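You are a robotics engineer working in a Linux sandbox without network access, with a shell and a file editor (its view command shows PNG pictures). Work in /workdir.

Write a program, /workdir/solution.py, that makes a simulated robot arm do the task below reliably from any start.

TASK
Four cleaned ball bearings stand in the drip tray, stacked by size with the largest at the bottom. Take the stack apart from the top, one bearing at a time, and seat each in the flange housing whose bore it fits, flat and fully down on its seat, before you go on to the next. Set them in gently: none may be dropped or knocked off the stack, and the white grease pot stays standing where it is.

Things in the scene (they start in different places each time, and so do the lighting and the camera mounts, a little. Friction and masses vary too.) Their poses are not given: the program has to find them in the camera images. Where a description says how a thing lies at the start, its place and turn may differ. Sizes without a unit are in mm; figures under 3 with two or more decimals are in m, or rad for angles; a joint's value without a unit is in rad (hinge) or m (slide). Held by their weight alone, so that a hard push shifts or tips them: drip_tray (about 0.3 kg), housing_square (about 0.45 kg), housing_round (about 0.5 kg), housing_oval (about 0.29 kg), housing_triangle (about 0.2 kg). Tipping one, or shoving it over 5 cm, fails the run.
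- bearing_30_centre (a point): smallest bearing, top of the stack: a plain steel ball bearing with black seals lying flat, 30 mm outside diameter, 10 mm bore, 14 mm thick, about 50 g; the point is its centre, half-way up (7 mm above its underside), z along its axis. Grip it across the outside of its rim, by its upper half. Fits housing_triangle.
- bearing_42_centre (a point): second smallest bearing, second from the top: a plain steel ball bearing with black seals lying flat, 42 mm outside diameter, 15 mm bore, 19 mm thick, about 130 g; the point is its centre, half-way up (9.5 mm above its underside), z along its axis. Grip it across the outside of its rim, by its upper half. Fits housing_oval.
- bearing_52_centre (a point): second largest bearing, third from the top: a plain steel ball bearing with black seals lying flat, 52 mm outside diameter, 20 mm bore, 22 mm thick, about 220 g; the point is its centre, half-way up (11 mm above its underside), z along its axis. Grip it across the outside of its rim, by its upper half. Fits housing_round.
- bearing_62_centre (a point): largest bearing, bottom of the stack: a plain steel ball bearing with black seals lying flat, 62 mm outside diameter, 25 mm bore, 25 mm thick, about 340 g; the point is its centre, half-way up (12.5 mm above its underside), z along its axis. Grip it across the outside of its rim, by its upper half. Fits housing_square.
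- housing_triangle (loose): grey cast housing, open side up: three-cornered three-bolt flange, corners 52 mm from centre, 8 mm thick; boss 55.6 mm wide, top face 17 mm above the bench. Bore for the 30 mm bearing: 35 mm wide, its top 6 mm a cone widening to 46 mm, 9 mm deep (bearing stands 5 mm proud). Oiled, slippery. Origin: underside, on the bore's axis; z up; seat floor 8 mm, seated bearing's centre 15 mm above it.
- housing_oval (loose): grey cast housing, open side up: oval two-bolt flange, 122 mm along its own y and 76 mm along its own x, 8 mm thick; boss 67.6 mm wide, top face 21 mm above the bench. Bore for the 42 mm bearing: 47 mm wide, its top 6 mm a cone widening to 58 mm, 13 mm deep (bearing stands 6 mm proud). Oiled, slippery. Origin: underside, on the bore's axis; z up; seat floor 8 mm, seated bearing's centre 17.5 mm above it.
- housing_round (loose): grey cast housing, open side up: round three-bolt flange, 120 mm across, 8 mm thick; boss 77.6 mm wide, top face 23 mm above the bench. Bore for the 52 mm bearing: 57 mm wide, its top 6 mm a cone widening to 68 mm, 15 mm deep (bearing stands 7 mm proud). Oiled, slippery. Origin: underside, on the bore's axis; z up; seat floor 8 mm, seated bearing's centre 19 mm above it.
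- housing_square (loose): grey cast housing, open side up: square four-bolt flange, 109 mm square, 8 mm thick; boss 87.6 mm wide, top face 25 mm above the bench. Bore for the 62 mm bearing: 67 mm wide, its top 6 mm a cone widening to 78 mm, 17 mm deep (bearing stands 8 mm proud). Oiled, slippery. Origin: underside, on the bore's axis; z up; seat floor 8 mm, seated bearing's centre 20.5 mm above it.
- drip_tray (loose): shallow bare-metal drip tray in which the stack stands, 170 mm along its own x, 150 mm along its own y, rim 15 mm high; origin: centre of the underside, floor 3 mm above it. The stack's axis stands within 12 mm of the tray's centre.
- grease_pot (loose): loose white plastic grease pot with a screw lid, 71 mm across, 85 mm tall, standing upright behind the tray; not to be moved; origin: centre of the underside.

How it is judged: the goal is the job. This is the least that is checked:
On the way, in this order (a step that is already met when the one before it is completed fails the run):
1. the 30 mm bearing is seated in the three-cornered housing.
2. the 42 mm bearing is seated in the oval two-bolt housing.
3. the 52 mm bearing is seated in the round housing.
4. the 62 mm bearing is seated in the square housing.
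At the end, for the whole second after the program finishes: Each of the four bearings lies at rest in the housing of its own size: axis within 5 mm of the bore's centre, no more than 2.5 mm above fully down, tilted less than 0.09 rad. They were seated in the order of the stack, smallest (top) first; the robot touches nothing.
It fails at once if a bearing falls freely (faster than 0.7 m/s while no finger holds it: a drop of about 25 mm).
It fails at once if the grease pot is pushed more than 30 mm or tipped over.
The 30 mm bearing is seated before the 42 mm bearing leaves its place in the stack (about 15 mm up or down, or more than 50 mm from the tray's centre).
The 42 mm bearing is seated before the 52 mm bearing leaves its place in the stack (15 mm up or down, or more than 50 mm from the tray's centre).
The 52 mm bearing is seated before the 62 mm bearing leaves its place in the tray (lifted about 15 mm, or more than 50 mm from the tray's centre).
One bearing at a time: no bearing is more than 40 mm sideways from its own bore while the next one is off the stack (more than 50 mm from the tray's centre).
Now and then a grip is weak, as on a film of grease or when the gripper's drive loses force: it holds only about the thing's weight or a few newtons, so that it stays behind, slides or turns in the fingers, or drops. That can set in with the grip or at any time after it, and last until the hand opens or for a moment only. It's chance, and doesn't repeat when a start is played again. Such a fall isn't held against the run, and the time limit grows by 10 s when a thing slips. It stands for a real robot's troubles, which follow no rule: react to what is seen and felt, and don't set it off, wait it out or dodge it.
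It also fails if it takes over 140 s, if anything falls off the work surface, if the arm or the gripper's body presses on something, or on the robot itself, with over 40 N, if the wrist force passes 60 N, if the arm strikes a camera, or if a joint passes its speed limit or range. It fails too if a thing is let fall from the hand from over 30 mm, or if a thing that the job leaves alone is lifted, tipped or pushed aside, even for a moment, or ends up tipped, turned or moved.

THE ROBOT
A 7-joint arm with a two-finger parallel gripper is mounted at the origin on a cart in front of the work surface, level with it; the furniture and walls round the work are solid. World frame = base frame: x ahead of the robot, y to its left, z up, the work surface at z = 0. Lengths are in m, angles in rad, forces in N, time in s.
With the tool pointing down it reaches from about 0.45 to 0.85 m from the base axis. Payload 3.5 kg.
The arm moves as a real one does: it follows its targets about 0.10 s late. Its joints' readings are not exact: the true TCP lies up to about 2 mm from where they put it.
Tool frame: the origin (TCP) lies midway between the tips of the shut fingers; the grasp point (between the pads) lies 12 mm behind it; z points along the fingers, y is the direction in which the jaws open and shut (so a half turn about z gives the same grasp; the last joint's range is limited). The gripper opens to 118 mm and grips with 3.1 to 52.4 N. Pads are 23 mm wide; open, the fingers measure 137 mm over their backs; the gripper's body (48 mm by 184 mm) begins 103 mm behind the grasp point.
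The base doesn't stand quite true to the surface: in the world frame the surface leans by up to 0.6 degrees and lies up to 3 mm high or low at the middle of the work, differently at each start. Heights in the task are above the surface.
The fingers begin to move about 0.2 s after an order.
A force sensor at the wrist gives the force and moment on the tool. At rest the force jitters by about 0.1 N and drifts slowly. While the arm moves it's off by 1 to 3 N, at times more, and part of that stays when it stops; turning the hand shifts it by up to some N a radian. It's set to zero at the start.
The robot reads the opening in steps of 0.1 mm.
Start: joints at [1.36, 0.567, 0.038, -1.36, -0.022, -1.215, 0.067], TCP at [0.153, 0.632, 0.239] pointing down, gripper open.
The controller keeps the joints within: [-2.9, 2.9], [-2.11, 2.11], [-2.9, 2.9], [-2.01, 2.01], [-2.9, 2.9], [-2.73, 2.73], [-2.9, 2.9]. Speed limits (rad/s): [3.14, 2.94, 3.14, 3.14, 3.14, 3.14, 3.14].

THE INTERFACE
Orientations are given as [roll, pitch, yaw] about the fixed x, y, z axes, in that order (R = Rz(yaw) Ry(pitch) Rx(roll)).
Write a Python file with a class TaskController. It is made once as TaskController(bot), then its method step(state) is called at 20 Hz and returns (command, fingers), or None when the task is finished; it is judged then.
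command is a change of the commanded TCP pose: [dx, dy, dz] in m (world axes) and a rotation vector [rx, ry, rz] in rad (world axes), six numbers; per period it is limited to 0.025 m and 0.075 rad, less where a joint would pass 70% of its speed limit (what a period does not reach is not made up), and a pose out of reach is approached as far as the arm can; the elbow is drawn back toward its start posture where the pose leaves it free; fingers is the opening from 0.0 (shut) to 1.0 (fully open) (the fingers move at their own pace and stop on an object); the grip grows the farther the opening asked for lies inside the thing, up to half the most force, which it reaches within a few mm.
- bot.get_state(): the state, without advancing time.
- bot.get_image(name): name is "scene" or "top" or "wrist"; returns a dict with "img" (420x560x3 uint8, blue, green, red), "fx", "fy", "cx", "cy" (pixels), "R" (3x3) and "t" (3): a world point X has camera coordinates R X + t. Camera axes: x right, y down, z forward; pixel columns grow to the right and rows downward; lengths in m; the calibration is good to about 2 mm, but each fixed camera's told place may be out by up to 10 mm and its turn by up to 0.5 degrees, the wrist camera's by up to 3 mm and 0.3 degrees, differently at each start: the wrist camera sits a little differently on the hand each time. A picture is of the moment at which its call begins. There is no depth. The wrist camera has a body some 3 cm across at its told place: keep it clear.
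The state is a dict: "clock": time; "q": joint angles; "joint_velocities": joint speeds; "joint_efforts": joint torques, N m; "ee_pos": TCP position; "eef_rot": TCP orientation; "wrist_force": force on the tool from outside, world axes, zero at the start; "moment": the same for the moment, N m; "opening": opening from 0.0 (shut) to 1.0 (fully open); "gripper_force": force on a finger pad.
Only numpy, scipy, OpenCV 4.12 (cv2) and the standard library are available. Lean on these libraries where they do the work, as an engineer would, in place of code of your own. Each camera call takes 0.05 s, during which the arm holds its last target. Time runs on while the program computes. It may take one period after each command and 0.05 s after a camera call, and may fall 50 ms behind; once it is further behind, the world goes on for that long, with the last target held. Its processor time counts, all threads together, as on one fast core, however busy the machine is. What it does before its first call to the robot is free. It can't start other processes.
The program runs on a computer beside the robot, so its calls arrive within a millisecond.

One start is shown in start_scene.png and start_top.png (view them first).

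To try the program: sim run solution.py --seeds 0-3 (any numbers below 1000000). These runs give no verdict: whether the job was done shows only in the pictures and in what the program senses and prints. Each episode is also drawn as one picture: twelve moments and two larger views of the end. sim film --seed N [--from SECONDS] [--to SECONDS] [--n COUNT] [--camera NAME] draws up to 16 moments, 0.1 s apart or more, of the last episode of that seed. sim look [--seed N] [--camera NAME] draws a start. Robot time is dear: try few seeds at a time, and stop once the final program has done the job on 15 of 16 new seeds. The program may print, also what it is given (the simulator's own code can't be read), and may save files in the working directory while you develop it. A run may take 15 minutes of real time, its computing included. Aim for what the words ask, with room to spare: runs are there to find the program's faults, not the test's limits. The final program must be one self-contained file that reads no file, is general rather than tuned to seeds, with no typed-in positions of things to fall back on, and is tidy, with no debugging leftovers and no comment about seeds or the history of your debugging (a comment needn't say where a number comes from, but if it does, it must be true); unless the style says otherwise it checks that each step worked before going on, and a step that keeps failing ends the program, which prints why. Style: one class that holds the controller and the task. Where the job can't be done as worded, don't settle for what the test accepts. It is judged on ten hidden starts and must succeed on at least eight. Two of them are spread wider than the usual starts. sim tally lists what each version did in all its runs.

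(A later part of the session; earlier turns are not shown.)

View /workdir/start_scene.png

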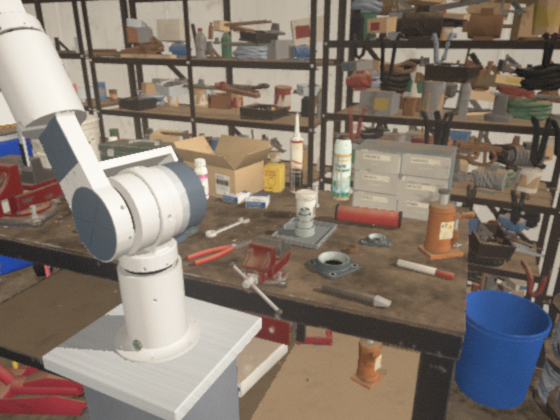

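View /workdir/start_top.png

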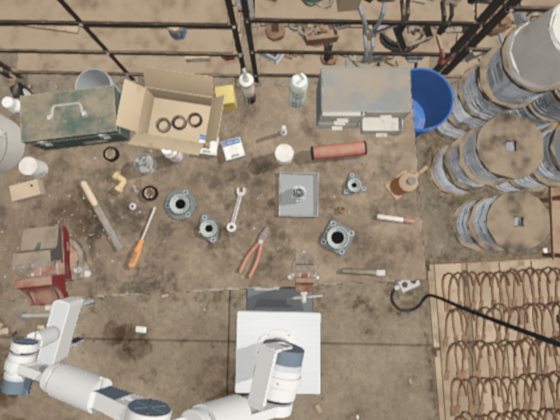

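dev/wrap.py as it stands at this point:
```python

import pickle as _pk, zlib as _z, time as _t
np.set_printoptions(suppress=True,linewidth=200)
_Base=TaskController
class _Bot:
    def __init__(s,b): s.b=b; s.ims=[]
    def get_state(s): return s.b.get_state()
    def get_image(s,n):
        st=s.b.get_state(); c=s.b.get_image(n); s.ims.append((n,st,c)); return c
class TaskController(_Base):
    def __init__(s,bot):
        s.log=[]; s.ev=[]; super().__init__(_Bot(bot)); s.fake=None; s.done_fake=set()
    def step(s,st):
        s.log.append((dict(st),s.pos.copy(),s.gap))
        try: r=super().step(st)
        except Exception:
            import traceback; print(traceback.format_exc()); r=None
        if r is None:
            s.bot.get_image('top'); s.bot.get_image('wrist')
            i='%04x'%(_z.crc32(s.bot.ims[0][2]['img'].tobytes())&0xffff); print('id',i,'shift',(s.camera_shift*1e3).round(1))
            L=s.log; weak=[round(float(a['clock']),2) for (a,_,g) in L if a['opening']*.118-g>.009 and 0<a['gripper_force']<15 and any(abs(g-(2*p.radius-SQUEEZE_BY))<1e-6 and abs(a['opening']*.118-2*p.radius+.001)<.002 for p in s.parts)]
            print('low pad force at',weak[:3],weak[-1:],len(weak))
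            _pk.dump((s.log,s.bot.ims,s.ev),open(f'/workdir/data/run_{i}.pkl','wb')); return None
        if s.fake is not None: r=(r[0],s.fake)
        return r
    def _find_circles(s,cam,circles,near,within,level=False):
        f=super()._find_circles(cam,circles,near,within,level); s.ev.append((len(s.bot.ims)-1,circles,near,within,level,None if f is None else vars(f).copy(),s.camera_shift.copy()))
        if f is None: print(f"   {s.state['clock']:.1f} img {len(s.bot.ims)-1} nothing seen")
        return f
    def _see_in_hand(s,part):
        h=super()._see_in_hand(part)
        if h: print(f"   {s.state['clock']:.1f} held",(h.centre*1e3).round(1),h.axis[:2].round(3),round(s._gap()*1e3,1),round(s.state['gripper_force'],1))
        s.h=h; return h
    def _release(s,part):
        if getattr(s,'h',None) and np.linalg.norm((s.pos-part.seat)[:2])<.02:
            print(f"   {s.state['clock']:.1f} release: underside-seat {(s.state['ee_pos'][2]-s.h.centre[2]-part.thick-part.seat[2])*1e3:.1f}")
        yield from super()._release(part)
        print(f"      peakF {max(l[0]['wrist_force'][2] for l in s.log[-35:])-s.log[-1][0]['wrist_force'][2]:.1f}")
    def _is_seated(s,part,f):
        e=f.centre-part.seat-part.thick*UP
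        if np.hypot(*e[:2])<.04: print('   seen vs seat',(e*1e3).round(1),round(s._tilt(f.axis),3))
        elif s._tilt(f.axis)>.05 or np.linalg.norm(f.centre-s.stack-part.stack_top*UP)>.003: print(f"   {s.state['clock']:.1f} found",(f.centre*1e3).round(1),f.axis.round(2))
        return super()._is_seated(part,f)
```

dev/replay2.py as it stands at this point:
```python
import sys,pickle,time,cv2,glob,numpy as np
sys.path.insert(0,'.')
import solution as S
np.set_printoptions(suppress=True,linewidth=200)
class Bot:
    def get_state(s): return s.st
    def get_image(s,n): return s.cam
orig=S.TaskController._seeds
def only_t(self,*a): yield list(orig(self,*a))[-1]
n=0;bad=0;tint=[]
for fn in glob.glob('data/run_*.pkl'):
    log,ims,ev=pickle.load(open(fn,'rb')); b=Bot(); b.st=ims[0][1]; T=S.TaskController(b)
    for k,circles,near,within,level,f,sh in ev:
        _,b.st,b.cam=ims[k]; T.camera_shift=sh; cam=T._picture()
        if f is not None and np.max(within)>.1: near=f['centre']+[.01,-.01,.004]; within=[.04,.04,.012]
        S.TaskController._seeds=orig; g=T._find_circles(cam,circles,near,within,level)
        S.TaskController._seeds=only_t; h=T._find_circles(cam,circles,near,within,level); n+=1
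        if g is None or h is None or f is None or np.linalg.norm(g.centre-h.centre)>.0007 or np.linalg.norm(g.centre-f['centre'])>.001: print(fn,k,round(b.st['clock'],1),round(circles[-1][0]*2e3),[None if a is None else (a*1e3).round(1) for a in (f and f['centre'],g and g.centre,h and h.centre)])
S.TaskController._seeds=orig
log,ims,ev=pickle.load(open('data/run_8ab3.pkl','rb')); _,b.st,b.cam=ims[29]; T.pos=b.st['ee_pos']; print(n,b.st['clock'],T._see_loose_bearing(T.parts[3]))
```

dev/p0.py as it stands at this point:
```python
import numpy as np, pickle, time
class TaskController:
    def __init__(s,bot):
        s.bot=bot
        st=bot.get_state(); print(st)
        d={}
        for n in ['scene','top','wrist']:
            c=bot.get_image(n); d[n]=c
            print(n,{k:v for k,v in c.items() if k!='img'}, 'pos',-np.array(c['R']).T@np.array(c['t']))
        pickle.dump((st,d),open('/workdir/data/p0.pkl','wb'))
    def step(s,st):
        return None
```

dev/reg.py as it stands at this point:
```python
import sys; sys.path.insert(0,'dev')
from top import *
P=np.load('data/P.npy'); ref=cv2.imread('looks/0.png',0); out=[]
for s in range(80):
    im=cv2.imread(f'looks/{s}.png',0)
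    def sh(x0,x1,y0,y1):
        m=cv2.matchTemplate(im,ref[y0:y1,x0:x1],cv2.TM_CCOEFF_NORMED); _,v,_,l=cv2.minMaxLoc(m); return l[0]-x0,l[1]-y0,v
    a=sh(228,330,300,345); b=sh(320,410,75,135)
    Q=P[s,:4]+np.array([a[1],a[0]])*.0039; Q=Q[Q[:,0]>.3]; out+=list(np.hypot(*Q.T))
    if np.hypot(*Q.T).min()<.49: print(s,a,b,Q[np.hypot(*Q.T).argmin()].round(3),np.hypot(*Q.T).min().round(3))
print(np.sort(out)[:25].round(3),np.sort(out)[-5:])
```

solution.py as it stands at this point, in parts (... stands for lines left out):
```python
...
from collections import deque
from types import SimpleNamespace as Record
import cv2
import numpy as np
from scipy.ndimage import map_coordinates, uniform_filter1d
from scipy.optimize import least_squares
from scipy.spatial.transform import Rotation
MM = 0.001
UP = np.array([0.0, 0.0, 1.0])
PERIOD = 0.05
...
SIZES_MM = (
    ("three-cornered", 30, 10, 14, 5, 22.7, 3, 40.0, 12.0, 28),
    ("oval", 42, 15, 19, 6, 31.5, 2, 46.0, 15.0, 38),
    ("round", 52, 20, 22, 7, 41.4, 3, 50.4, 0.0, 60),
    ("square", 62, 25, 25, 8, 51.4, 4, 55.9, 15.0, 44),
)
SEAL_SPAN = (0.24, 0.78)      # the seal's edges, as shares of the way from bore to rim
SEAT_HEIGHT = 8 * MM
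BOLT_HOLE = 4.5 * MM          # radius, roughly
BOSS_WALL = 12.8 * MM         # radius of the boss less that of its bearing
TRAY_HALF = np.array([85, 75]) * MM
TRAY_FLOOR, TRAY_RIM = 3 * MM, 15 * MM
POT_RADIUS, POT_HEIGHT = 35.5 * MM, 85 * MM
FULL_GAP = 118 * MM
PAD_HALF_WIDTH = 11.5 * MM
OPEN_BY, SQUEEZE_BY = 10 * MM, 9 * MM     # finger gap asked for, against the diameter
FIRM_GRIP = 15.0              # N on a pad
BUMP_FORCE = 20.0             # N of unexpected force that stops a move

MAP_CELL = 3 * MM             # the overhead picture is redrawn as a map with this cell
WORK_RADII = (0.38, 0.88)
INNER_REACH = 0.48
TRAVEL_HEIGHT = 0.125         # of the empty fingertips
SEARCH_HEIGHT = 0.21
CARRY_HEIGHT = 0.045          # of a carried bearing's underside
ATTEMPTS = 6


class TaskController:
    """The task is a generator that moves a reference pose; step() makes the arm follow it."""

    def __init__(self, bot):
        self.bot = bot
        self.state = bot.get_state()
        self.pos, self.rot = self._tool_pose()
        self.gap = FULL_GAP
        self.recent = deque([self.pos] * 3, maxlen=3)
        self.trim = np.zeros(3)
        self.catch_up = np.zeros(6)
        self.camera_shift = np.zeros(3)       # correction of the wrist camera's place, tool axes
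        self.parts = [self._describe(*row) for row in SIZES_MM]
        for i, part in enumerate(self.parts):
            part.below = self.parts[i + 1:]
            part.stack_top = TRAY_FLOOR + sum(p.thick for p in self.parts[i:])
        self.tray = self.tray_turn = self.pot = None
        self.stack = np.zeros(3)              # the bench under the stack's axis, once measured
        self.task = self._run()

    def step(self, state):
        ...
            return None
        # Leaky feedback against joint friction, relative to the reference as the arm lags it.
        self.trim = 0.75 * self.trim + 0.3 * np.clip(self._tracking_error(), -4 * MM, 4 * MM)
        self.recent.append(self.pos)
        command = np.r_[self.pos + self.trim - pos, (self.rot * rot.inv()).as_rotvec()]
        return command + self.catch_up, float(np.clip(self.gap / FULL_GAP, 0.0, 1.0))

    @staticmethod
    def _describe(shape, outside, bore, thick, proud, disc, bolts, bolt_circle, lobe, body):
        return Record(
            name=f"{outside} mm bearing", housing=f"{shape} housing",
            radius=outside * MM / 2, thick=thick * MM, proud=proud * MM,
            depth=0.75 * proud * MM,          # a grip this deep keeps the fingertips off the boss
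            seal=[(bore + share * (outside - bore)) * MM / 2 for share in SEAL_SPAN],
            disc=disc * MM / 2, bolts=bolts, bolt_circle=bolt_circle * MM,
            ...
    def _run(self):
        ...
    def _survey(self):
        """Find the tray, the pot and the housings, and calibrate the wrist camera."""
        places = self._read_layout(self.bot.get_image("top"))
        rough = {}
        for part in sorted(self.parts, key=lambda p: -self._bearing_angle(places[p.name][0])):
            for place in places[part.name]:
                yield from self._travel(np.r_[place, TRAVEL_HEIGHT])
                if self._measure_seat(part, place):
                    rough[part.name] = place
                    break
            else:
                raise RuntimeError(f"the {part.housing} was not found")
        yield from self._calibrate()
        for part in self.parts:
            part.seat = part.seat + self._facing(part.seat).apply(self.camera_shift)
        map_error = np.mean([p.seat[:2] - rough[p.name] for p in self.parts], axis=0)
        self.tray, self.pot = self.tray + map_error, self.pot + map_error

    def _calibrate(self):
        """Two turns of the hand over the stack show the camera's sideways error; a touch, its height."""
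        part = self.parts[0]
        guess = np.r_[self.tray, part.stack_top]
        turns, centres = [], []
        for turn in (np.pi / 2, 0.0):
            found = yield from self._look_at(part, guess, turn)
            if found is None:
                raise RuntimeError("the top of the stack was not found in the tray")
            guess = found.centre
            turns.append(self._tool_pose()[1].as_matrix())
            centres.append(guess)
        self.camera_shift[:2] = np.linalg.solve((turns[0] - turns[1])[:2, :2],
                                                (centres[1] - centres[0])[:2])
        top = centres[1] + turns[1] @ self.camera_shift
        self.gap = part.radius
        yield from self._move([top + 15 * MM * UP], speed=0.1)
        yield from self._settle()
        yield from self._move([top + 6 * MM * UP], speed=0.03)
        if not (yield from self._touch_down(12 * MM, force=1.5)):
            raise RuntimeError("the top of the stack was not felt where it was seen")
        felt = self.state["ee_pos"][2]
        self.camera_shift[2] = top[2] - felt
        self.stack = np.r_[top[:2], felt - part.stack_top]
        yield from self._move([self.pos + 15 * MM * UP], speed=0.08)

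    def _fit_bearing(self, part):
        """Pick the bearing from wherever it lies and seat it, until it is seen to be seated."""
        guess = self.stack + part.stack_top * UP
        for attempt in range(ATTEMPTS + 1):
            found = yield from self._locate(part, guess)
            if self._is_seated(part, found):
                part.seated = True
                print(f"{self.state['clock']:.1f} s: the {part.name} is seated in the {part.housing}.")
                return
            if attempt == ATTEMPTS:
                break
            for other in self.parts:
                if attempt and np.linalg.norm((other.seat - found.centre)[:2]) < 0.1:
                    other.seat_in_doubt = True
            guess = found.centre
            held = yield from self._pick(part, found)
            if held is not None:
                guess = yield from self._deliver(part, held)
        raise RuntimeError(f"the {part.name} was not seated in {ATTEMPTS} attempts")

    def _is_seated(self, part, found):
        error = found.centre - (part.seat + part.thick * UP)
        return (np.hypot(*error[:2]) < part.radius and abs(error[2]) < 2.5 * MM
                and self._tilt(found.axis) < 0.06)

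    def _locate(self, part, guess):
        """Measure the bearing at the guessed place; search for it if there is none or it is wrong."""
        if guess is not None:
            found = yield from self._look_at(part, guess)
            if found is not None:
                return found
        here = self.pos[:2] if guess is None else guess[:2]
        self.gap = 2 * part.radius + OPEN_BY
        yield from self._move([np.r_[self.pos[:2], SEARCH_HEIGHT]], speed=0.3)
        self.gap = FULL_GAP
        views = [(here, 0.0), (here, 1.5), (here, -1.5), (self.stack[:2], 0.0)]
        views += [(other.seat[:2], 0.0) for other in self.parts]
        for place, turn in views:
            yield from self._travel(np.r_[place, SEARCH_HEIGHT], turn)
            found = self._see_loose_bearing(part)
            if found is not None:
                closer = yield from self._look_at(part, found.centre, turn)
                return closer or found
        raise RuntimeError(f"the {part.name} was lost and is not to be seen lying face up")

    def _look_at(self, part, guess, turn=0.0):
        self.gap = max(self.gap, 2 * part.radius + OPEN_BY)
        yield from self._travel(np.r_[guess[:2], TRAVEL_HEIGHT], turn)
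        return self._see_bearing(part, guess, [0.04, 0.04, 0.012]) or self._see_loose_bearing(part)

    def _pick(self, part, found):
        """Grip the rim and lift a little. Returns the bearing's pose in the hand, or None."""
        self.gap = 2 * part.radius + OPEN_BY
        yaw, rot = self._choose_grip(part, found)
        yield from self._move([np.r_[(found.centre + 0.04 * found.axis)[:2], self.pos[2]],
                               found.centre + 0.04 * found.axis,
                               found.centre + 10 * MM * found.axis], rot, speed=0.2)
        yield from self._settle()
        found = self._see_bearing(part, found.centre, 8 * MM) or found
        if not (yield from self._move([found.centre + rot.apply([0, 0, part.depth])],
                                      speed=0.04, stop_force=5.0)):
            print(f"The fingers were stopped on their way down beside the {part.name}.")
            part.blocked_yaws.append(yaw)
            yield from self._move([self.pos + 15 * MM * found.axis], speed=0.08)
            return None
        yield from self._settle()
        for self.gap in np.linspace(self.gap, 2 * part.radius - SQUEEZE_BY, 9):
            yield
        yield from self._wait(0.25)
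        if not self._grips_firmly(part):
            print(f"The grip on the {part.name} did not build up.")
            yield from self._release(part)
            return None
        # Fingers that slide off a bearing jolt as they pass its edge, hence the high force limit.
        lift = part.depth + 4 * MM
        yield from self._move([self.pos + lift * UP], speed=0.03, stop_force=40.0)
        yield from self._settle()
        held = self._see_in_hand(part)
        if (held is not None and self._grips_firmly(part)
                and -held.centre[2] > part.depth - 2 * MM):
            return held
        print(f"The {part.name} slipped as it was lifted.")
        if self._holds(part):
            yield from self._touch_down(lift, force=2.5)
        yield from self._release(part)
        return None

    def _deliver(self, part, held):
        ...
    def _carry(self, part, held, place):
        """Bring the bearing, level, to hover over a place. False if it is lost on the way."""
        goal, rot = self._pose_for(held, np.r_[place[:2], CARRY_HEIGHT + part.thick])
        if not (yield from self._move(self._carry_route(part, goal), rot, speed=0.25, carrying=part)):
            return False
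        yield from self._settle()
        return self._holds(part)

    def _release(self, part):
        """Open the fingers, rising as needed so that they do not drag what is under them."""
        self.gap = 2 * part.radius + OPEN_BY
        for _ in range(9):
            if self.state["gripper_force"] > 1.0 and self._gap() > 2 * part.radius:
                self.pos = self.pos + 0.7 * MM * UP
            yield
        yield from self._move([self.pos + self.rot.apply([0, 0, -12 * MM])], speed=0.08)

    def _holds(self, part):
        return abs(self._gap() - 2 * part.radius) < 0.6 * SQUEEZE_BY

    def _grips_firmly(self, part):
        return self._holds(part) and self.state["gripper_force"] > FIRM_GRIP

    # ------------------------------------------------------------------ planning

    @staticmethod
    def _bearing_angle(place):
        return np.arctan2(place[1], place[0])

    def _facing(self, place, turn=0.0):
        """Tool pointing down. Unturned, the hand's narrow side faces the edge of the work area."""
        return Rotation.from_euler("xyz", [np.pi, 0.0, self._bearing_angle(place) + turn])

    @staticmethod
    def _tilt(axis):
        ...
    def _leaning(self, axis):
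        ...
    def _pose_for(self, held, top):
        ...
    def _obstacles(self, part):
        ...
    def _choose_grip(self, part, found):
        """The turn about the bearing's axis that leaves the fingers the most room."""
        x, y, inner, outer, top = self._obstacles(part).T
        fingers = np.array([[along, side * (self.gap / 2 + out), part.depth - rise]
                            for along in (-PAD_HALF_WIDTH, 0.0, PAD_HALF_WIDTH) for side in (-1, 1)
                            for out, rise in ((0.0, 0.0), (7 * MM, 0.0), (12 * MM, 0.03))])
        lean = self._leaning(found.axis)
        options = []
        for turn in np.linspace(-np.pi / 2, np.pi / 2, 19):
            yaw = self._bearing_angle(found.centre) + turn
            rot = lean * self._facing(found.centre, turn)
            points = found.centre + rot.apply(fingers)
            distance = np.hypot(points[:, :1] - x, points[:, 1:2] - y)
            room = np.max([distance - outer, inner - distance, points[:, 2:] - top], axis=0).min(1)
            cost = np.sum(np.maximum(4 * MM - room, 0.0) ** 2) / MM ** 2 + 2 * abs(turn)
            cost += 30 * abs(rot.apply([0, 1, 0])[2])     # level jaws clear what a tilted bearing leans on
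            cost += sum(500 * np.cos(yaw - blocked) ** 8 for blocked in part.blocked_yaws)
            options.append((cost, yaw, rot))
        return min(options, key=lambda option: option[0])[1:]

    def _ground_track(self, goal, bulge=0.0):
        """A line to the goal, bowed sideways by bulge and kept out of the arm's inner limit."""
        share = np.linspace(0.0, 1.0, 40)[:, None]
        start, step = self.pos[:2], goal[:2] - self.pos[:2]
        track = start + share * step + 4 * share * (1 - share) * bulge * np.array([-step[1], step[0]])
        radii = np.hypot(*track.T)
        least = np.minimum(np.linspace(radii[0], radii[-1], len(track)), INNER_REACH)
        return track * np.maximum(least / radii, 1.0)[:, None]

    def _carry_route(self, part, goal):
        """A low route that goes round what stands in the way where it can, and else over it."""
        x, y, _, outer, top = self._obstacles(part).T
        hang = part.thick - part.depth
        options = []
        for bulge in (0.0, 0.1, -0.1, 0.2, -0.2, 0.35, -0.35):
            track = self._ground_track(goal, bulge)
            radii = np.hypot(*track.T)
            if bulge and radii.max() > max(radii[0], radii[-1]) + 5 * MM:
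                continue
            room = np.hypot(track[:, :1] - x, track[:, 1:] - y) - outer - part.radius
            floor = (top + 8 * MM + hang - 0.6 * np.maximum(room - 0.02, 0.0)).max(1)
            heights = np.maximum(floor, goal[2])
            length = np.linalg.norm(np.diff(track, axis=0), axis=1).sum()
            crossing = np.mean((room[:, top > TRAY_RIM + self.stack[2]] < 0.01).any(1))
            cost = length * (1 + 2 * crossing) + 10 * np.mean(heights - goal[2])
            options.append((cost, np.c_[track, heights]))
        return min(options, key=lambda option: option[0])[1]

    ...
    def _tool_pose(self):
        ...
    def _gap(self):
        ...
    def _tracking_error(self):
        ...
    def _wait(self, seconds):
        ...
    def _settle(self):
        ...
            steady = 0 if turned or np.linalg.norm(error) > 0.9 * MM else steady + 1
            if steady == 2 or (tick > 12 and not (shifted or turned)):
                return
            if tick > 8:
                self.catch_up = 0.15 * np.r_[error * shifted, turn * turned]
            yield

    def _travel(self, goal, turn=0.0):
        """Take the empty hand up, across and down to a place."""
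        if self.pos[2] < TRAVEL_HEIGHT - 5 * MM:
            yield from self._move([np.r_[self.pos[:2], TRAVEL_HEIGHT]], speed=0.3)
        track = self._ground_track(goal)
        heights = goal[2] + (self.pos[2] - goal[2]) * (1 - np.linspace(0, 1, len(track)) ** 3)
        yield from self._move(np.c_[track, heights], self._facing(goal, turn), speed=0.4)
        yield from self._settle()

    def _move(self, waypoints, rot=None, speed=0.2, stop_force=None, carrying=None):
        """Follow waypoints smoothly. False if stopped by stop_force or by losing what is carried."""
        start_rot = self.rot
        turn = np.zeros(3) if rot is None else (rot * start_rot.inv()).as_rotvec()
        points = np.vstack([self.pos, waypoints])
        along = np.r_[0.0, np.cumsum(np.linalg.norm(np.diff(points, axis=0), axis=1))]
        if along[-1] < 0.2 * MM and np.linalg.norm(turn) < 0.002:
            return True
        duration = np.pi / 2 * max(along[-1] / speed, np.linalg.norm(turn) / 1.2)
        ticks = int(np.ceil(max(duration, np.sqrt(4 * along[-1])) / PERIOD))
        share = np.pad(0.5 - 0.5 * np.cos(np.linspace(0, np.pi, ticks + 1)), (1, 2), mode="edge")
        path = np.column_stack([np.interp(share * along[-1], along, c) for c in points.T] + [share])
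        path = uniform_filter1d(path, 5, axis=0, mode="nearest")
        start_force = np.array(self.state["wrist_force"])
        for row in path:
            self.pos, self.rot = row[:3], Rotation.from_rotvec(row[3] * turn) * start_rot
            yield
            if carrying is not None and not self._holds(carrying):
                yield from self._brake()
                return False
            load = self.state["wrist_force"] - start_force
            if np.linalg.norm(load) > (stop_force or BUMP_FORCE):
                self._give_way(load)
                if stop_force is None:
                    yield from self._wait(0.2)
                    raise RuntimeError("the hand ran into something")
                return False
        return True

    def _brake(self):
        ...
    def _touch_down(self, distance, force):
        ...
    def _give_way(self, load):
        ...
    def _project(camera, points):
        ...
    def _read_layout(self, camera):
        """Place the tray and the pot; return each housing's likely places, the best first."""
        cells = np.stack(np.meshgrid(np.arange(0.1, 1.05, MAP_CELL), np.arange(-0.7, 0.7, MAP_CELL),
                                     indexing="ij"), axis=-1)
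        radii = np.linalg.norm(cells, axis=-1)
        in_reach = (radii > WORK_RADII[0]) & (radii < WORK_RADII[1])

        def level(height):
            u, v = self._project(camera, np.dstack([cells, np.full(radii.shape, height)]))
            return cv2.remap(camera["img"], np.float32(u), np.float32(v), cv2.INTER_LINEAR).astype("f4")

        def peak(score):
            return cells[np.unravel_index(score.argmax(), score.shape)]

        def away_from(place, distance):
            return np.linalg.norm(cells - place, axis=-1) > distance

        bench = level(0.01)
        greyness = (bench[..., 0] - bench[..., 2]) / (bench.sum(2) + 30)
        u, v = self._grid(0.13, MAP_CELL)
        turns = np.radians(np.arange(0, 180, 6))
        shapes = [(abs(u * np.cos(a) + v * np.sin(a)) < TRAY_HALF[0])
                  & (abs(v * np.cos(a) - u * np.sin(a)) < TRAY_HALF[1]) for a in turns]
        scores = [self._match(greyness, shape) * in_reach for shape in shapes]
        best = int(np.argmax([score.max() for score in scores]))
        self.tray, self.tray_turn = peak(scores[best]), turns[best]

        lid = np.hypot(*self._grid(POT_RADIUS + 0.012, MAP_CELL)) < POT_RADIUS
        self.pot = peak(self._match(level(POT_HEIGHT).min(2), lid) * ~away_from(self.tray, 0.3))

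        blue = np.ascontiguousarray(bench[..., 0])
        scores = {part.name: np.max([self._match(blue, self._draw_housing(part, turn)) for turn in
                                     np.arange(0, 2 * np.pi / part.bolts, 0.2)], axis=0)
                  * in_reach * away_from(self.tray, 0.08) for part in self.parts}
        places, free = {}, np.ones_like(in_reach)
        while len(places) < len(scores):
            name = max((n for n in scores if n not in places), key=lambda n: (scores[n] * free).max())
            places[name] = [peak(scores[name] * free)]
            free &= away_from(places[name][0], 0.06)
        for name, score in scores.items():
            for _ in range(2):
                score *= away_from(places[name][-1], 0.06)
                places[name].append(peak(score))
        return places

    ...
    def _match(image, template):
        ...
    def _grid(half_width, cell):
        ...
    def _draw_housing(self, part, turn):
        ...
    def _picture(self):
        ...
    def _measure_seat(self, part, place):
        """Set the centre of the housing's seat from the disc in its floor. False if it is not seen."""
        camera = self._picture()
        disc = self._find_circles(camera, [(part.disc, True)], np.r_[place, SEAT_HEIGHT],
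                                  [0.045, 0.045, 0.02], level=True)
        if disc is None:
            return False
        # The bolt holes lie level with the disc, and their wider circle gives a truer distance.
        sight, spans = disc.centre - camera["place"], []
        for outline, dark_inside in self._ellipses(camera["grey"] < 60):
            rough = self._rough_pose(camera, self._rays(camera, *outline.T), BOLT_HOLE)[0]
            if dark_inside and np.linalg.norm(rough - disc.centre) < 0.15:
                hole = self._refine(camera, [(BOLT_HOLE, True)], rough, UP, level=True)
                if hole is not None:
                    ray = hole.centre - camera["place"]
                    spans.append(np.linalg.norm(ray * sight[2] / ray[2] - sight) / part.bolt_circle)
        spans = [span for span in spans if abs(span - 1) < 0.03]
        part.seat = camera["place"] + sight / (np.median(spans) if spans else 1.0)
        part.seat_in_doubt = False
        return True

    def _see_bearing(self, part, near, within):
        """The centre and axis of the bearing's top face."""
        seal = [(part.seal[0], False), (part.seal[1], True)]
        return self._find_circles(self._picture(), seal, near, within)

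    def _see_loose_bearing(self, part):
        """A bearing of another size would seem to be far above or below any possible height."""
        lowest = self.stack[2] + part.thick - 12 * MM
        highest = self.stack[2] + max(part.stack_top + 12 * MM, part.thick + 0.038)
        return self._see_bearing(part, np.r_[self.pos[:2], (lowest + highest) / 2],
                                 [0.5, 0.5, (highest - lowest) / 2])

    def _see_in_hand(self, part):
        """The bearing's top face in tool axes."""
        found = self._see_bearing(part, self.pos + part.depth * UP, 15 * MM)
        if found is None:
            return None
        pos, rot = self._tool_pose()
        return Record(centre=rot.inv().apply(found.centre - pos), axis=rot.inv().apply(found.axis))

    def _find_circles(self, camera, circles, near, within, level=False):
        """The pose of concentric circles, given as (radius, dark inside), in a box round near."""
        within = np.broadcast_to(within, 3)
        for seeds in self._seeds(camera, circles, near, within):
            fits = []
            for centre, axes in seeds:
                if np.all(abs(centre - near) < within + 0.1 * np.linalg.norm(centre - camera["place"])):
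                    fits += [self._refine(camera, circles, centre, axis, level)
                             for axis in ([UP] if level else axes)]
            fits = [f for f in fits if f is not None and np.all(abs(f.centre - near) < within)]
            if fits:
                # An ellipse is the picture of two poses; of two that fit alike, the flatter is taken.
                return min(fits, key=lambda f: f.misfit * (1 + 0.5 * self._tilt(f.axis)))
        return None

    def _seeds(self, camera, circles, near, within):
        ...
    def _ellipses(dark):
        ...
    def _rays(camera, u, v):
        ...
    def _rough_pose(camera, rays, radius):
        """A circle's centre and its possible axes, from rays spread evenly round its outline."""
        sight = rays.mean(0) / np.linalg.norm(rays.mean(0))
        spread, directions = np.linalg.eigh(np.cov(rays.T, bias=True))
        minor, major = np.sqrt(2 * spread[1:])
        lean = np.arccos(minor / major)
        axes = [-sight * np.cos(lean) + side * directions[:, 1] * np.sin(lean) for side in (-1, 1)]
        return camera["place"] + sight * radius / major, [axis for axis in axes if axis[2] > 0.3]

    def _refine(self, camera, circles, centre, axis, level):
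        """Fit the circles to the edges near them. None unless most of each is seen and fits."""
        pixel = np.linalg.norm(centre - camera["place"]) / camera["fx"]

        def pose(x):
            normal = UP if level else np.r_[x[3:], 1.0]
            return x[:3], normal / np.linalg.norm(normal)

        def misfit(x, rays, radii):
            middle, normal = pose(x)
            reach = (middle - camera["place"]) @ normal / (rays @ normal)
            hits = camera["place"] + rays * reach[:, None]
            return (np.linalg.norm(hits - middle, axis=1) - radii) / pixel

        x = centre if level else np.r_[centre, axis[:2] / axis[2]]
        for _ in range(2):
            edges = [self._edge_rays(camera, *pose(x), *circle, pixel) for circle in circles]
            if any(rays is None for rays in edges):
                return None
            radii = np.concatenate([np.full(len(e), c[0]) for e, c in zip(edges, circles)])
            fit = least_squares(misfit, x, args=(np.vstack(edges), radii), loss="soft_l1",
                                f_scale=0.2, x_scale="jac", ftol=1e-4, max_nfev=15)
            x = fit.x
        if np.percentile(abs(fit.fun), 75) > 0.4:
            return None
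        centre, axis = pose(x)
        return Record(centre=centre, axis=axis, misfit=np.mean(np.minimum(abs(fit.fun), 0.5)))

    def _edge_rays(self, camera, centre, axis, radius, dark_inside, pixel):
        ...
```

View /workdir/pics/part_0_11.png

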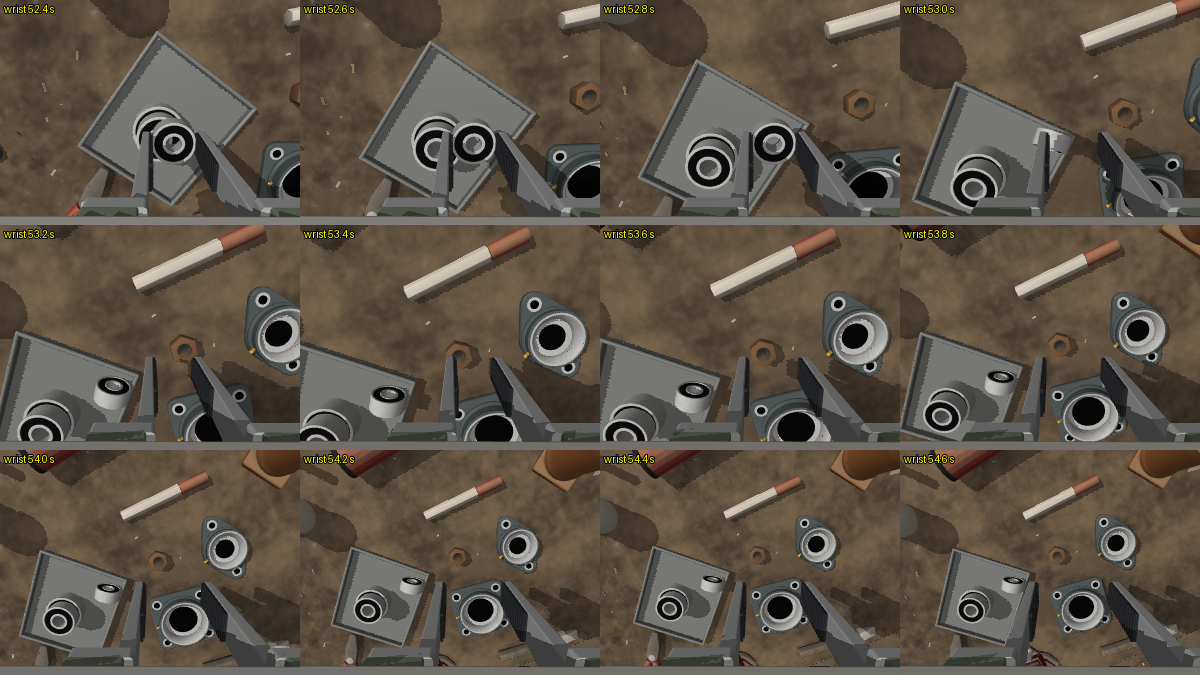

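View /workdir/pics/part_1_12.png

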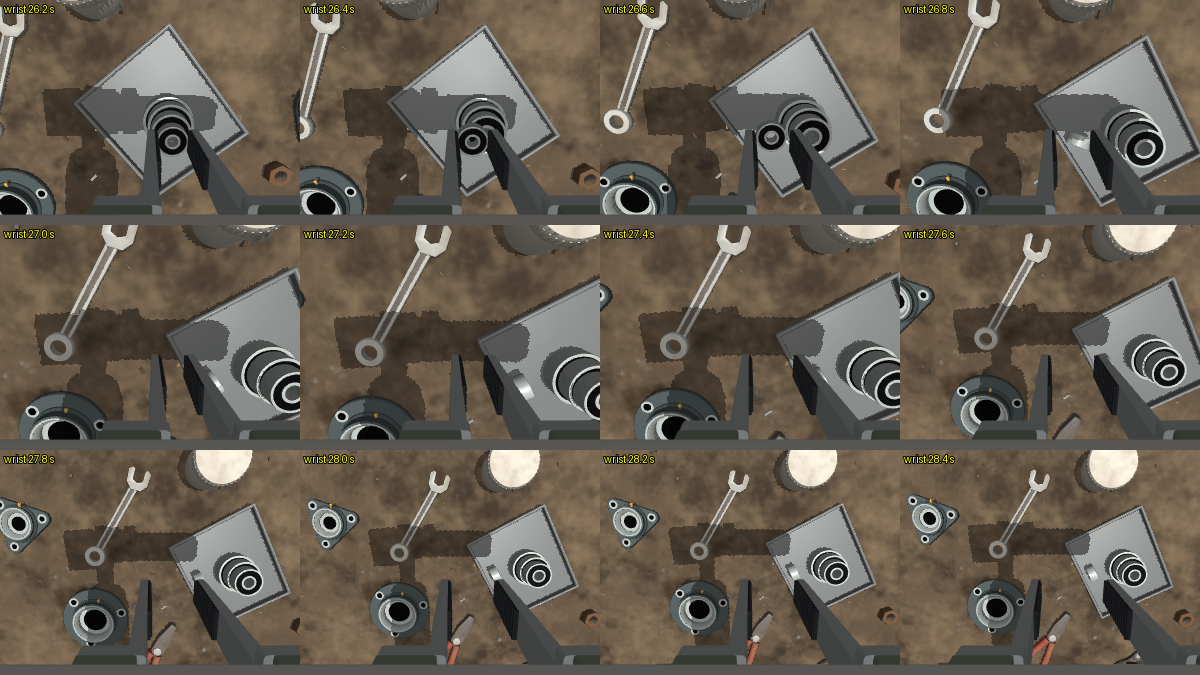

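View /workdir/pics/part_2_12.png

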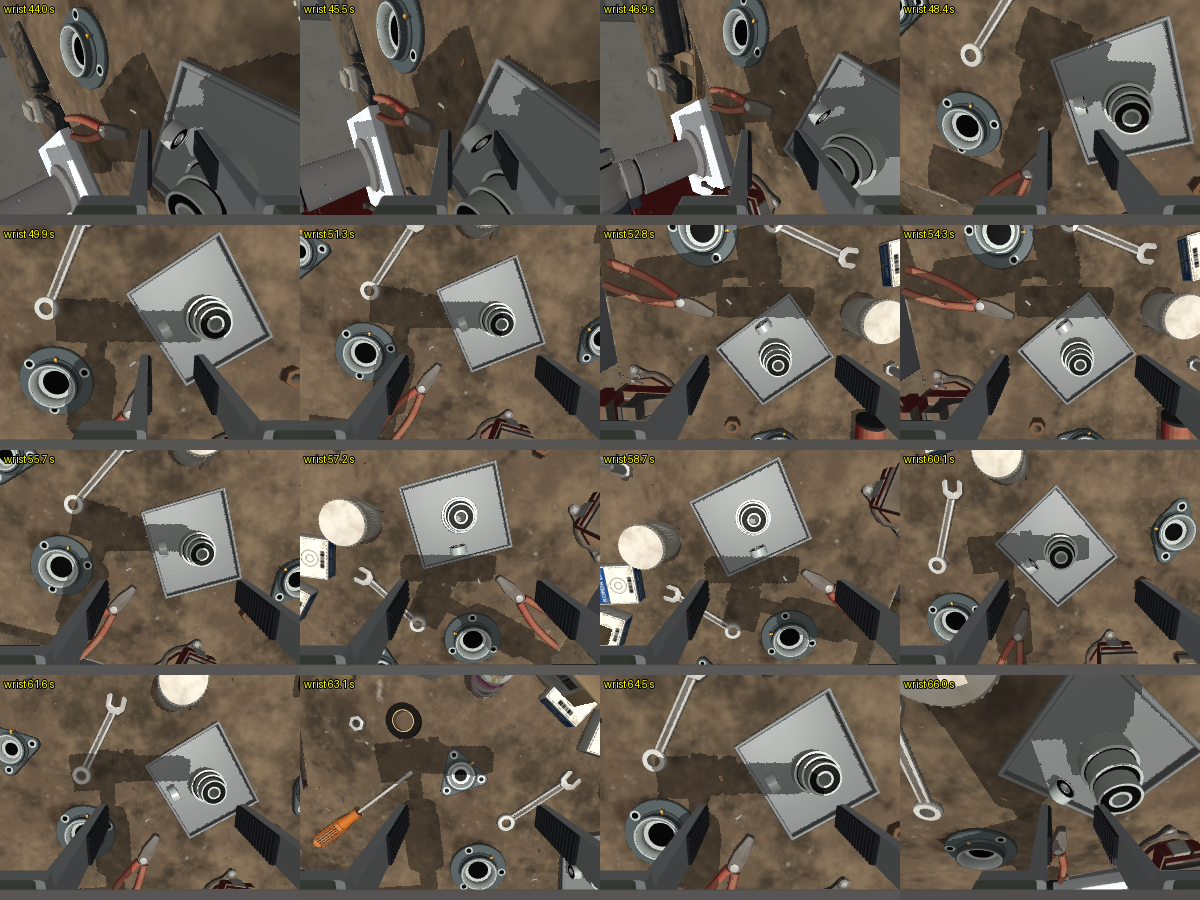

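```bash
cd /workdir; cp solution.py dev/v1.py; python3 - <<'E'
s=open('solution.py').read()
def rep(a,b,n=1):
    global s
    assert s.count(a)>=1,a
    s=s.replace(a,b)
def between(a,b,new):
    global s
    i=s.index(a); j=s.index(b,i); s=s[:i]+new+s[j:]
rep('''CARRY_HEIGHT = 0.045          # of a carried bearing's underside
''','''CARRY_HEIGHT = 0.030          # of a carried bearing's underside, above the seats
LYING, STANDING = (0.0, 0.9), (0.9, 1.8)  # ranges of a bearing's tilt
MOST_LEAN = 0.4               # a bearing tilted further is laid flat before it is seated
''')
rep("self.tray = self.tray_turn = self.pot = None","self.tray = self.tray_turn = self.pot = self.clear_bench = None\n        self.lost_at = None                   # where the hand was when a bearing fell from it")
rep("np.r_[place[:2], CARRY_HEIGHT + part.thick]","place + (CARRY_HEIGHT + part.thick) * UP")
rep("- 0.6 * np.maximum(room - 0.02, 0.0)","- np.maximum(room - 0.015, 0.0)")
rep("(top + 8 * MM + hang","(top + 7 * MM + hang")
between("            guess = found.centre\n            held =","        raise RuntimeError(f\"the {part.name} was not seated",'''            if self._tilt(found.axis) > MOST_LEAN:
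                guess = yield from self._lay_flat(part, found)
                continue
            held = yield from self._pick(part, found, wary=attempt > 0)
            guess = found.centre if held is None else (yield from self._deliver(part, held))
''')
between("    def _locate","    def _pick",'''    def _locate(self, part, guess):
        """Measure the bearing at the guessed place; search for it if there is none or it is wrong."""
        if guess is not None:
            found = yield from self._look_at(part, guess)
            if found is not None:
                return found
        here = np.r_[(self.lost_at if guess is None else guess)[:2], 0.0]
        # Slanted views show the face of a bearing that stands on its rim.
        views = [(here, 0.0, 0.0)] + [(here, turn, 0.45) for turn in (0.0, 0.9, 1.7, -0.9, -1.7)]
        views += [(place, 0.0, 0.0) for place in [self.stack] + [p.seat for p in self.parts]]
        for place, turn, slant in views:
            if self.pos[2] < TRAVEL_HEIGHT:
                yield from self._move([np.r_[self.pos[:2], TRAVEL_HEIGHT]], speed=0.3)
            self.gap = FULL_GAP
            rot = self._facing(place, turn, -slant)
            yield from self._travel(place + rot.apply([0, 0, -0.155 if slant else -SEARCH_HEIGHT]), rot)
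            camera = self._picture()
            lying, standing = (self._see_loose_bearing(camera, part, t) for t in (LYING, STANDING))
            if lying or standing:
                # Only a view from above tells the two apart for certain.
                found = (yield from self._look_at(part, (lying or standing).centre)) or standing
                if found is None:
                    found = yield from self._look_at(part, lying.centre, turn or 1.5)
                if found is not None:
                    return found
        raise RuntimeError(f"the {part.name} was lost and could not be found again")

    def _look_at(self, part, guess, turn=0.0):
        """The bearing's top face, seen from above, if it lies near the guess."""
        self.gap = max(self.gap, 2 * part.radius + OPEN_BY)
        yield from self._travel(np.r_[guess[:2], TRAVEL_HEIGHT], self._facing(guess, turn))
        return self._see_bearing(self._picture(), part, guess, [0.05, 0.05, 0.014])

''')
between("    def _pick","        if not self._grips_firmly(part):",'''    def _pick(self, part, found, wary):
        """Grip the rim and lift a little. Returns the bearing's pose in the hand, or None."""
        self.gap = 2 * part.radius + OPEN_BY
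        yaw, rot = self._choose_grip(part, found)
        above, near = found.centre + 0.04 * found.axis, found.centre + 10 * MM * found.axis
        if wary:
            yield from self._move([np.r_[above[:2], self.pos[2]]], rot)
        yield from self._move([above, near], rot, speed=0.1 if wary else 0.2)
        yield from self._settle()
        found = self._see_bearing(self._picture(), part, found.centre, 8 * MM) or found
        if not (yield from self._move([found.centre + rot.apply([0, 0, part.depth])],
                                      speed=0.018 if wary else 0.035, stop_force=5.0)):
            print(f"The fingers were stopped on their way down beside the {part.name}.")
            part.blocked_yaws.append(yaw)
            yield from self._move([self.pos + 15 * MM * found.axis], speed=0.08)
            return None
        yield from self._close_on(part)
''')
rep('''    def _release(self, part):''','''    def _lay_flat(self, part, found):
        """Move a bearing that stands on its rim or leans steeply to clear bench, and lay it down.

        Returns where its top should now be."""
        print(f"The {part.name} is tilted by {self._tilt(found.axis):.1f} rad and is being laid flat.")
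        centre = found.centre - found.axis * part.thick / 2
        turn = self._azimuth(found.axis) - self._azimuth(centre)
        rot = self._facing(centre, (turn + np.pi / 2) % np.pi - np.pi / 2)
        self.gap = 2 * part.radius + 1.5 * OPEN_BY
        grip = centre + (found.axis * part.thick / 4) * abs(found.axis[2]) - 1.5 * MM * UP
        yield from self._travel(np.r_[grip[:2], TRAVEL_HEIGHT], rot)
        if ((yield from self._move([grip + 15 * MM * UP], speed=0.06, stop_force=6.0))
                and (yield from self._move([grip], speed=0.018, stop_force=5.0))):
            yield from self._close_on(part)
        if not self._holds(part):
            yield from self._release(part)
            return found.centre
        pos, rot = self._tool_pose()
        centre, axis = rot.inv().apply(centre - pos), rot.inv().apply(found.axis)

        # The hand leans toward the middle of the bench, with the camera on its upper side.
        spot = np.r_[self._clear_spot(), self.stack[2]]
        turn = np.copysign(np.pi / 2, spot[1])
        rot = self._facing(spot, turn, 0.85 if self._tilt(found.axis) > STANDING[0] else 0.0)
        upright = abs(rot.apply(axis)[2])
        lowest = part.radius * np.sqrt(1 - upright ** 2) + part.thick / 2 * upright
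        goal = spot + (lowest + 7 * MM) * UP - rot.apply(centre)
        yield from self._travel(np.r_[goal[:2], TRAVEL_HEIGHT], self._facing(spot, turn))
        if (yield from self._move([goal + 0.02 * UP], rot, speed=0.1, stop_force=10.0)):
            if (yield from self._move([goal], speed=0.025, stop_force=5.0)):
                yield from self._touch_down(16 * MM, force=2.5)
        yield from self._release(part)
        yield from self._move([np.r_[self.pos[:2], TRAVEL_HEIGHT]], self._facing(spot, turn))
        return spot + part.thick * UP

    def _close_on(self, part):
        yield from self._settle()
        for self.gap in np.linspace(self.gap, 2 * part.radius - SQUEEZE_BY, 9):
            yield
        yield from self._wait(0.25)

    def _release(self, part):''')
rep("_bearing_angle","_azimuth")
between("    def _facing","    @staticmethod\n    def _tilt",'''    def _facing(self, place, turn=0.0, lean=0.0):
        """Tool pointing down, then leaning away from its camera's side.

        Unturned, the hand shows its narrow side to the tall things round the work area."""
        return Rotation.from_euler("xyz", [np.pi, -lean, self._azimuth(place) + turn])

''')
rep('''    def _ground_track(''','''    def _clear_spot(self):
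        """A bare patch of bench, in easy reach, among the housings and away from the tray and pot."""
        places, room = self.clear_bench
        radii, angles = np.hypot(*places.T), self._azimuth(places.T)
        span = [self._azimuth(part.seat) for part in self.parts]
        usable = ((radii > 0.51) & (radii < 0.68) & (angles > min(span)) & (angles < max(span))
                  & (np.linalg.norm(places - self.pot, axis=1) > 0.2)
                  & (np.linalg.norm(places - self.stack[:2], axis=1) > 0.14))
        score = np.minimum(room, 0.06) - 0.02 * np.linalg.norm(places - self.pos[:2], axis=1)
        return places[np.argmax(score + usable)]

    def _ground_track(''')
rep("def _travel(self, goal, turn=0.0):","def _travel(self, goal, rot):")
rep('"""Take the empty hand up, across and down to a place."""','"""Take the hand up and across to a pose above everything in the work area."""')
rep("self._facing(goal, turn), speed=0.4)","rot, speed=0.4)")
rep("yield from self._travel(np.r_[place, TRAVEL_HEIGHT])","yield from self._travel(np.r_[place, TRAVEL_HEIGHT], self._facing(place))")
rep("(1 - np.linspace(0, 1, len(track)) ** 3)","self._descent(len(track), goal[2] > self.pos[2])")
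rep('''        heights = goal[2] + (self.pos[2] - goal[2]) * self._descent(len(track), goal[2] > self.pos[2])
''','''        share = np.linspace(0, 1, len(track)) ** (3 if goal[2] < self.pos[2] else 0.5)
        heights = self.pos[2] + share * (goal[2] - self.pos[2])       # climb early, descend late
''')
rep('''                yield from self._brake()
''','''                self.lost_at = self._tool_pose()[0]
                yield from self._brake()
''')
rep('''        yield from self._settle()
        return self._holds(part)
''','''        yield from self._settle()
        self.lost_at = self.pos
        return self._holds(part)
''')
rep("((0.0, 0.0), (7 * MM, 0.0), (12 * MM, 0.03))","((0, 0), (7 * MM, 0), (0, 0.03), (14 * MM, 0.03), (18 * MM, 0.06))")
rep('''        greyness = (bench[..., 0] - bench[..., 2]) / (bench.sum(2) + 30)
''','''        hue = bench / (bench.sum(2, keepdims=True) + 30)
        bare = np.linalg.norm(hue - np.median(hue[in_reach], axis=0), axis=2) < 0.045
        room = cv2.distanceTransform(np.uint8(bare), cv2.DIST_L2, 5) * MAP_CELL
        self.clear_bench = cells[in_reach], room[in_reach]

        greyness = hue[..., 0] - hue[..., 2]
''')
between("    def _see_bearing","    def _see_in_hand",'''    def _see_bearing(self, camera, part, near, within, tilts=LYING):
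        """The centre and axis of the bearing's visible face."""
        seal = [(part.seal[0], False), (part.seal[1], True)]
        return self._find_circles(camera, seal, near, within, tilts)

    def _see_loose_bearing(self, camera, part, tilts):
        """A bearing of another size would seem to be far above or below any possible height."""
        lowest = self.stack[2] + part.thick - 12 * MM
        highest = self.stack[2] + max(part.stack_top + 12 * MM, part.thick + 0.038)
        return self._see_bearing(camera, part, np.r_[self.pos[:2], (lowest + highest) / 2],
                                 [0.5, 0.5, (highest - lowest) / 2], tilts)

''')
rep("found = self._see_bearing(part, self.pos + part.depth * UP, 15 * MM)","found = self._see_bearing(self._picture(), part, self.pos + part.depth * UP, 15 * MM)")
rep("[0.045, 0.045, 0.02], level=True)","[0.045, 0.045, 0.02])")
rep('''near, within, level=False):
        """The pose of concentric circles, given as (radius, dark inside), in a box round near."""
''','''near, within, tilts=None):
        """The pose of concentric circles, given as (radius, dark inside), in a box round near.

        Their tilt lies in the range tilts; without one they are taken to be level."""
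        level = tilts is None
''')
rep('''            fits = [f for f in fits if f is not None and np.all(abs(f.centre - near) < within)]
''','''            fits = [f for f in fits if f is not None and np.all(abs(f.centre - near) < within)
                    and (level or tilts[0] <= self._tilt(f.axis) < tilts[1])]
''')
rep("if axis[2] > 0.3]","if axis[2] > -0.4]")
rep('''        pixel = np.linalg.norm(centre - camera["place"]) / camera["fx"]

        def pose(x):
            normal = UP if level else np.r_[x[3:], 1.0]
''','''        sight = camera["place"] - centre
        distance = np.linalg.norm(sight)
        pixel = distance / camera["fx"] / np.sqrt(max(axis @ sight / distance, 0.3))
        across = np.linalg.svd(axis[None])[2][1:]

        def pose(x):
            normal = axis if level else axis + x[3:] @ across
''')
rep("x = centre if level else np.r_[centre, axis[:2] / axis[2]]","x = centre if level else np.r_[centre, 0.0, 0.0]")
rep('''        centre, axis = pose(x)
        return Record(centre=centre, axis=axis, misfit''','''        return Record(centre=x[:3], axis=pose(x)[1], misfit''')
open('solution.py','w').write(s)
w=open('dev/wrap.py').read()
w=w.replace('within,level=False)','within,level=None)').replace("        if f is None: print(","        if f is None and np.max(within)<.1: print(")
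open('dev/wrap.py','w').write(w)
E
cat > dev/t3.py <<'E'
import sys,pickle,time,cv2,glob,numpy as np
sys.path.insert(0,'.')
import solution as S
np.set_printoptions(suppress=True,linewidth=200)
class Bot:
    def get_state(s): return s.st
    def get_image(s,n): return s.cam
log,ims,ev=pickle.load(open('data/run_fc8f.pkl','rb')); b=Bot(); b.st=ims[0][1]; T=S.TaskController(b); T.camera_shift=ev[-1][-1]
for k in range(22,30):
    _,b.st,b.cam=ims[k]; T.pos=b.st['ee_pos']; cam=T._picture(); t0=time.process_time()
    print(k,[T._see_loose_bearing(cam,T.parts[1],t) for t in (S.LYING,S.STANDING)],time.process_time()-t0)
print(T._facing(np.array([1,0]),0,.5).as_matrix().round(2))
# ambiguity
R=[]
for fn in glob.glob('data/run_*.pkl')[:6]:
    log,ims,ev=pickle.load(open(fn,'rb'))
    for k,circles,near,within,level,f,sh in ev:
        if f is None or len(circles)==1: continue
        _,b.st,b.cam=ims[k]; T.camera_shift=sh; cam=T._picture()
        g=T._find_circles(cam,circles,f['centre'],.01,(0,.2)); h=T._find_circles(cam,circles,f['centre'],.01,(.2,1.2))
        if g and h: R.append((circles[1][0],h.misfit/g.misfit))
        elif not g: print('miss',fn,k)
R=np.array(R)
for r in np.unique(R[:,0]): print(r,np.percentile(R[R[:,0]==r,1],[0,10,50,90]).round(2))
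st0,d=pickle.load(open('data/p0.pkl','rb')); tiles=[]; rooms=[]
for s in range(80):
    c=dict(d['top'],img=cv2.imread(f'looks/{s}.png')); pl=T._read_layout(c); T.stack=np.r_[T.tray,0]; T.pos=T.stack
    for p in T.parts: p.seat=np.r_[pl[p.name][0],0]
    sp=T._clear_spot(); rooms.append(T.clear_bench[1][(T.clear_bench[0]==sp).all(1)][0]); im=c['img'].copy(); u,w=T._project(c,np.r_[sp,0]); cv2.circle(im,(int(u),int(w)),11,(0,255,0),1); tiles.append(im[115:295,150:420])
print(np.sort(rooms).round(3)[:10])
cv2.imwrite('m.png',np.vstack([np.hstack(tiles[i:i+5]) for i in range(0,40,5)]))
E
python3 dev/t3.py
```

View /workdir/m.png

```text
22 [None, None] 0.07067786799999998
23 [None, None] 0.05060016099999998
24 [None, None] 0.16166600600000014
25 [None, None] 0.223548474
26 [None, None] 0.07196832399999997
27 [None, None] 0.20777660200000003
28 [None, None] 0.060393563999999955
29 [None, None] 0.16549687899999999
[[ 0.88 -0.    0.48]
 [ 0.   -1.   -0.  ]
 [ 0.48  0.   -0.88]]
0.0128 [1.12 1.25 2.08 2.8 ]
0.01803 [1.15 1.7  2.46 3.35]
0.02248 [1.98 2.26 2.97 3.5 ]
0.02693 [2.4  2.7  3.35 4.25]
[0.059 0.06  0.06  0.06  0.06  0.06  0.06  0.06  0.06  0.06 ]
```

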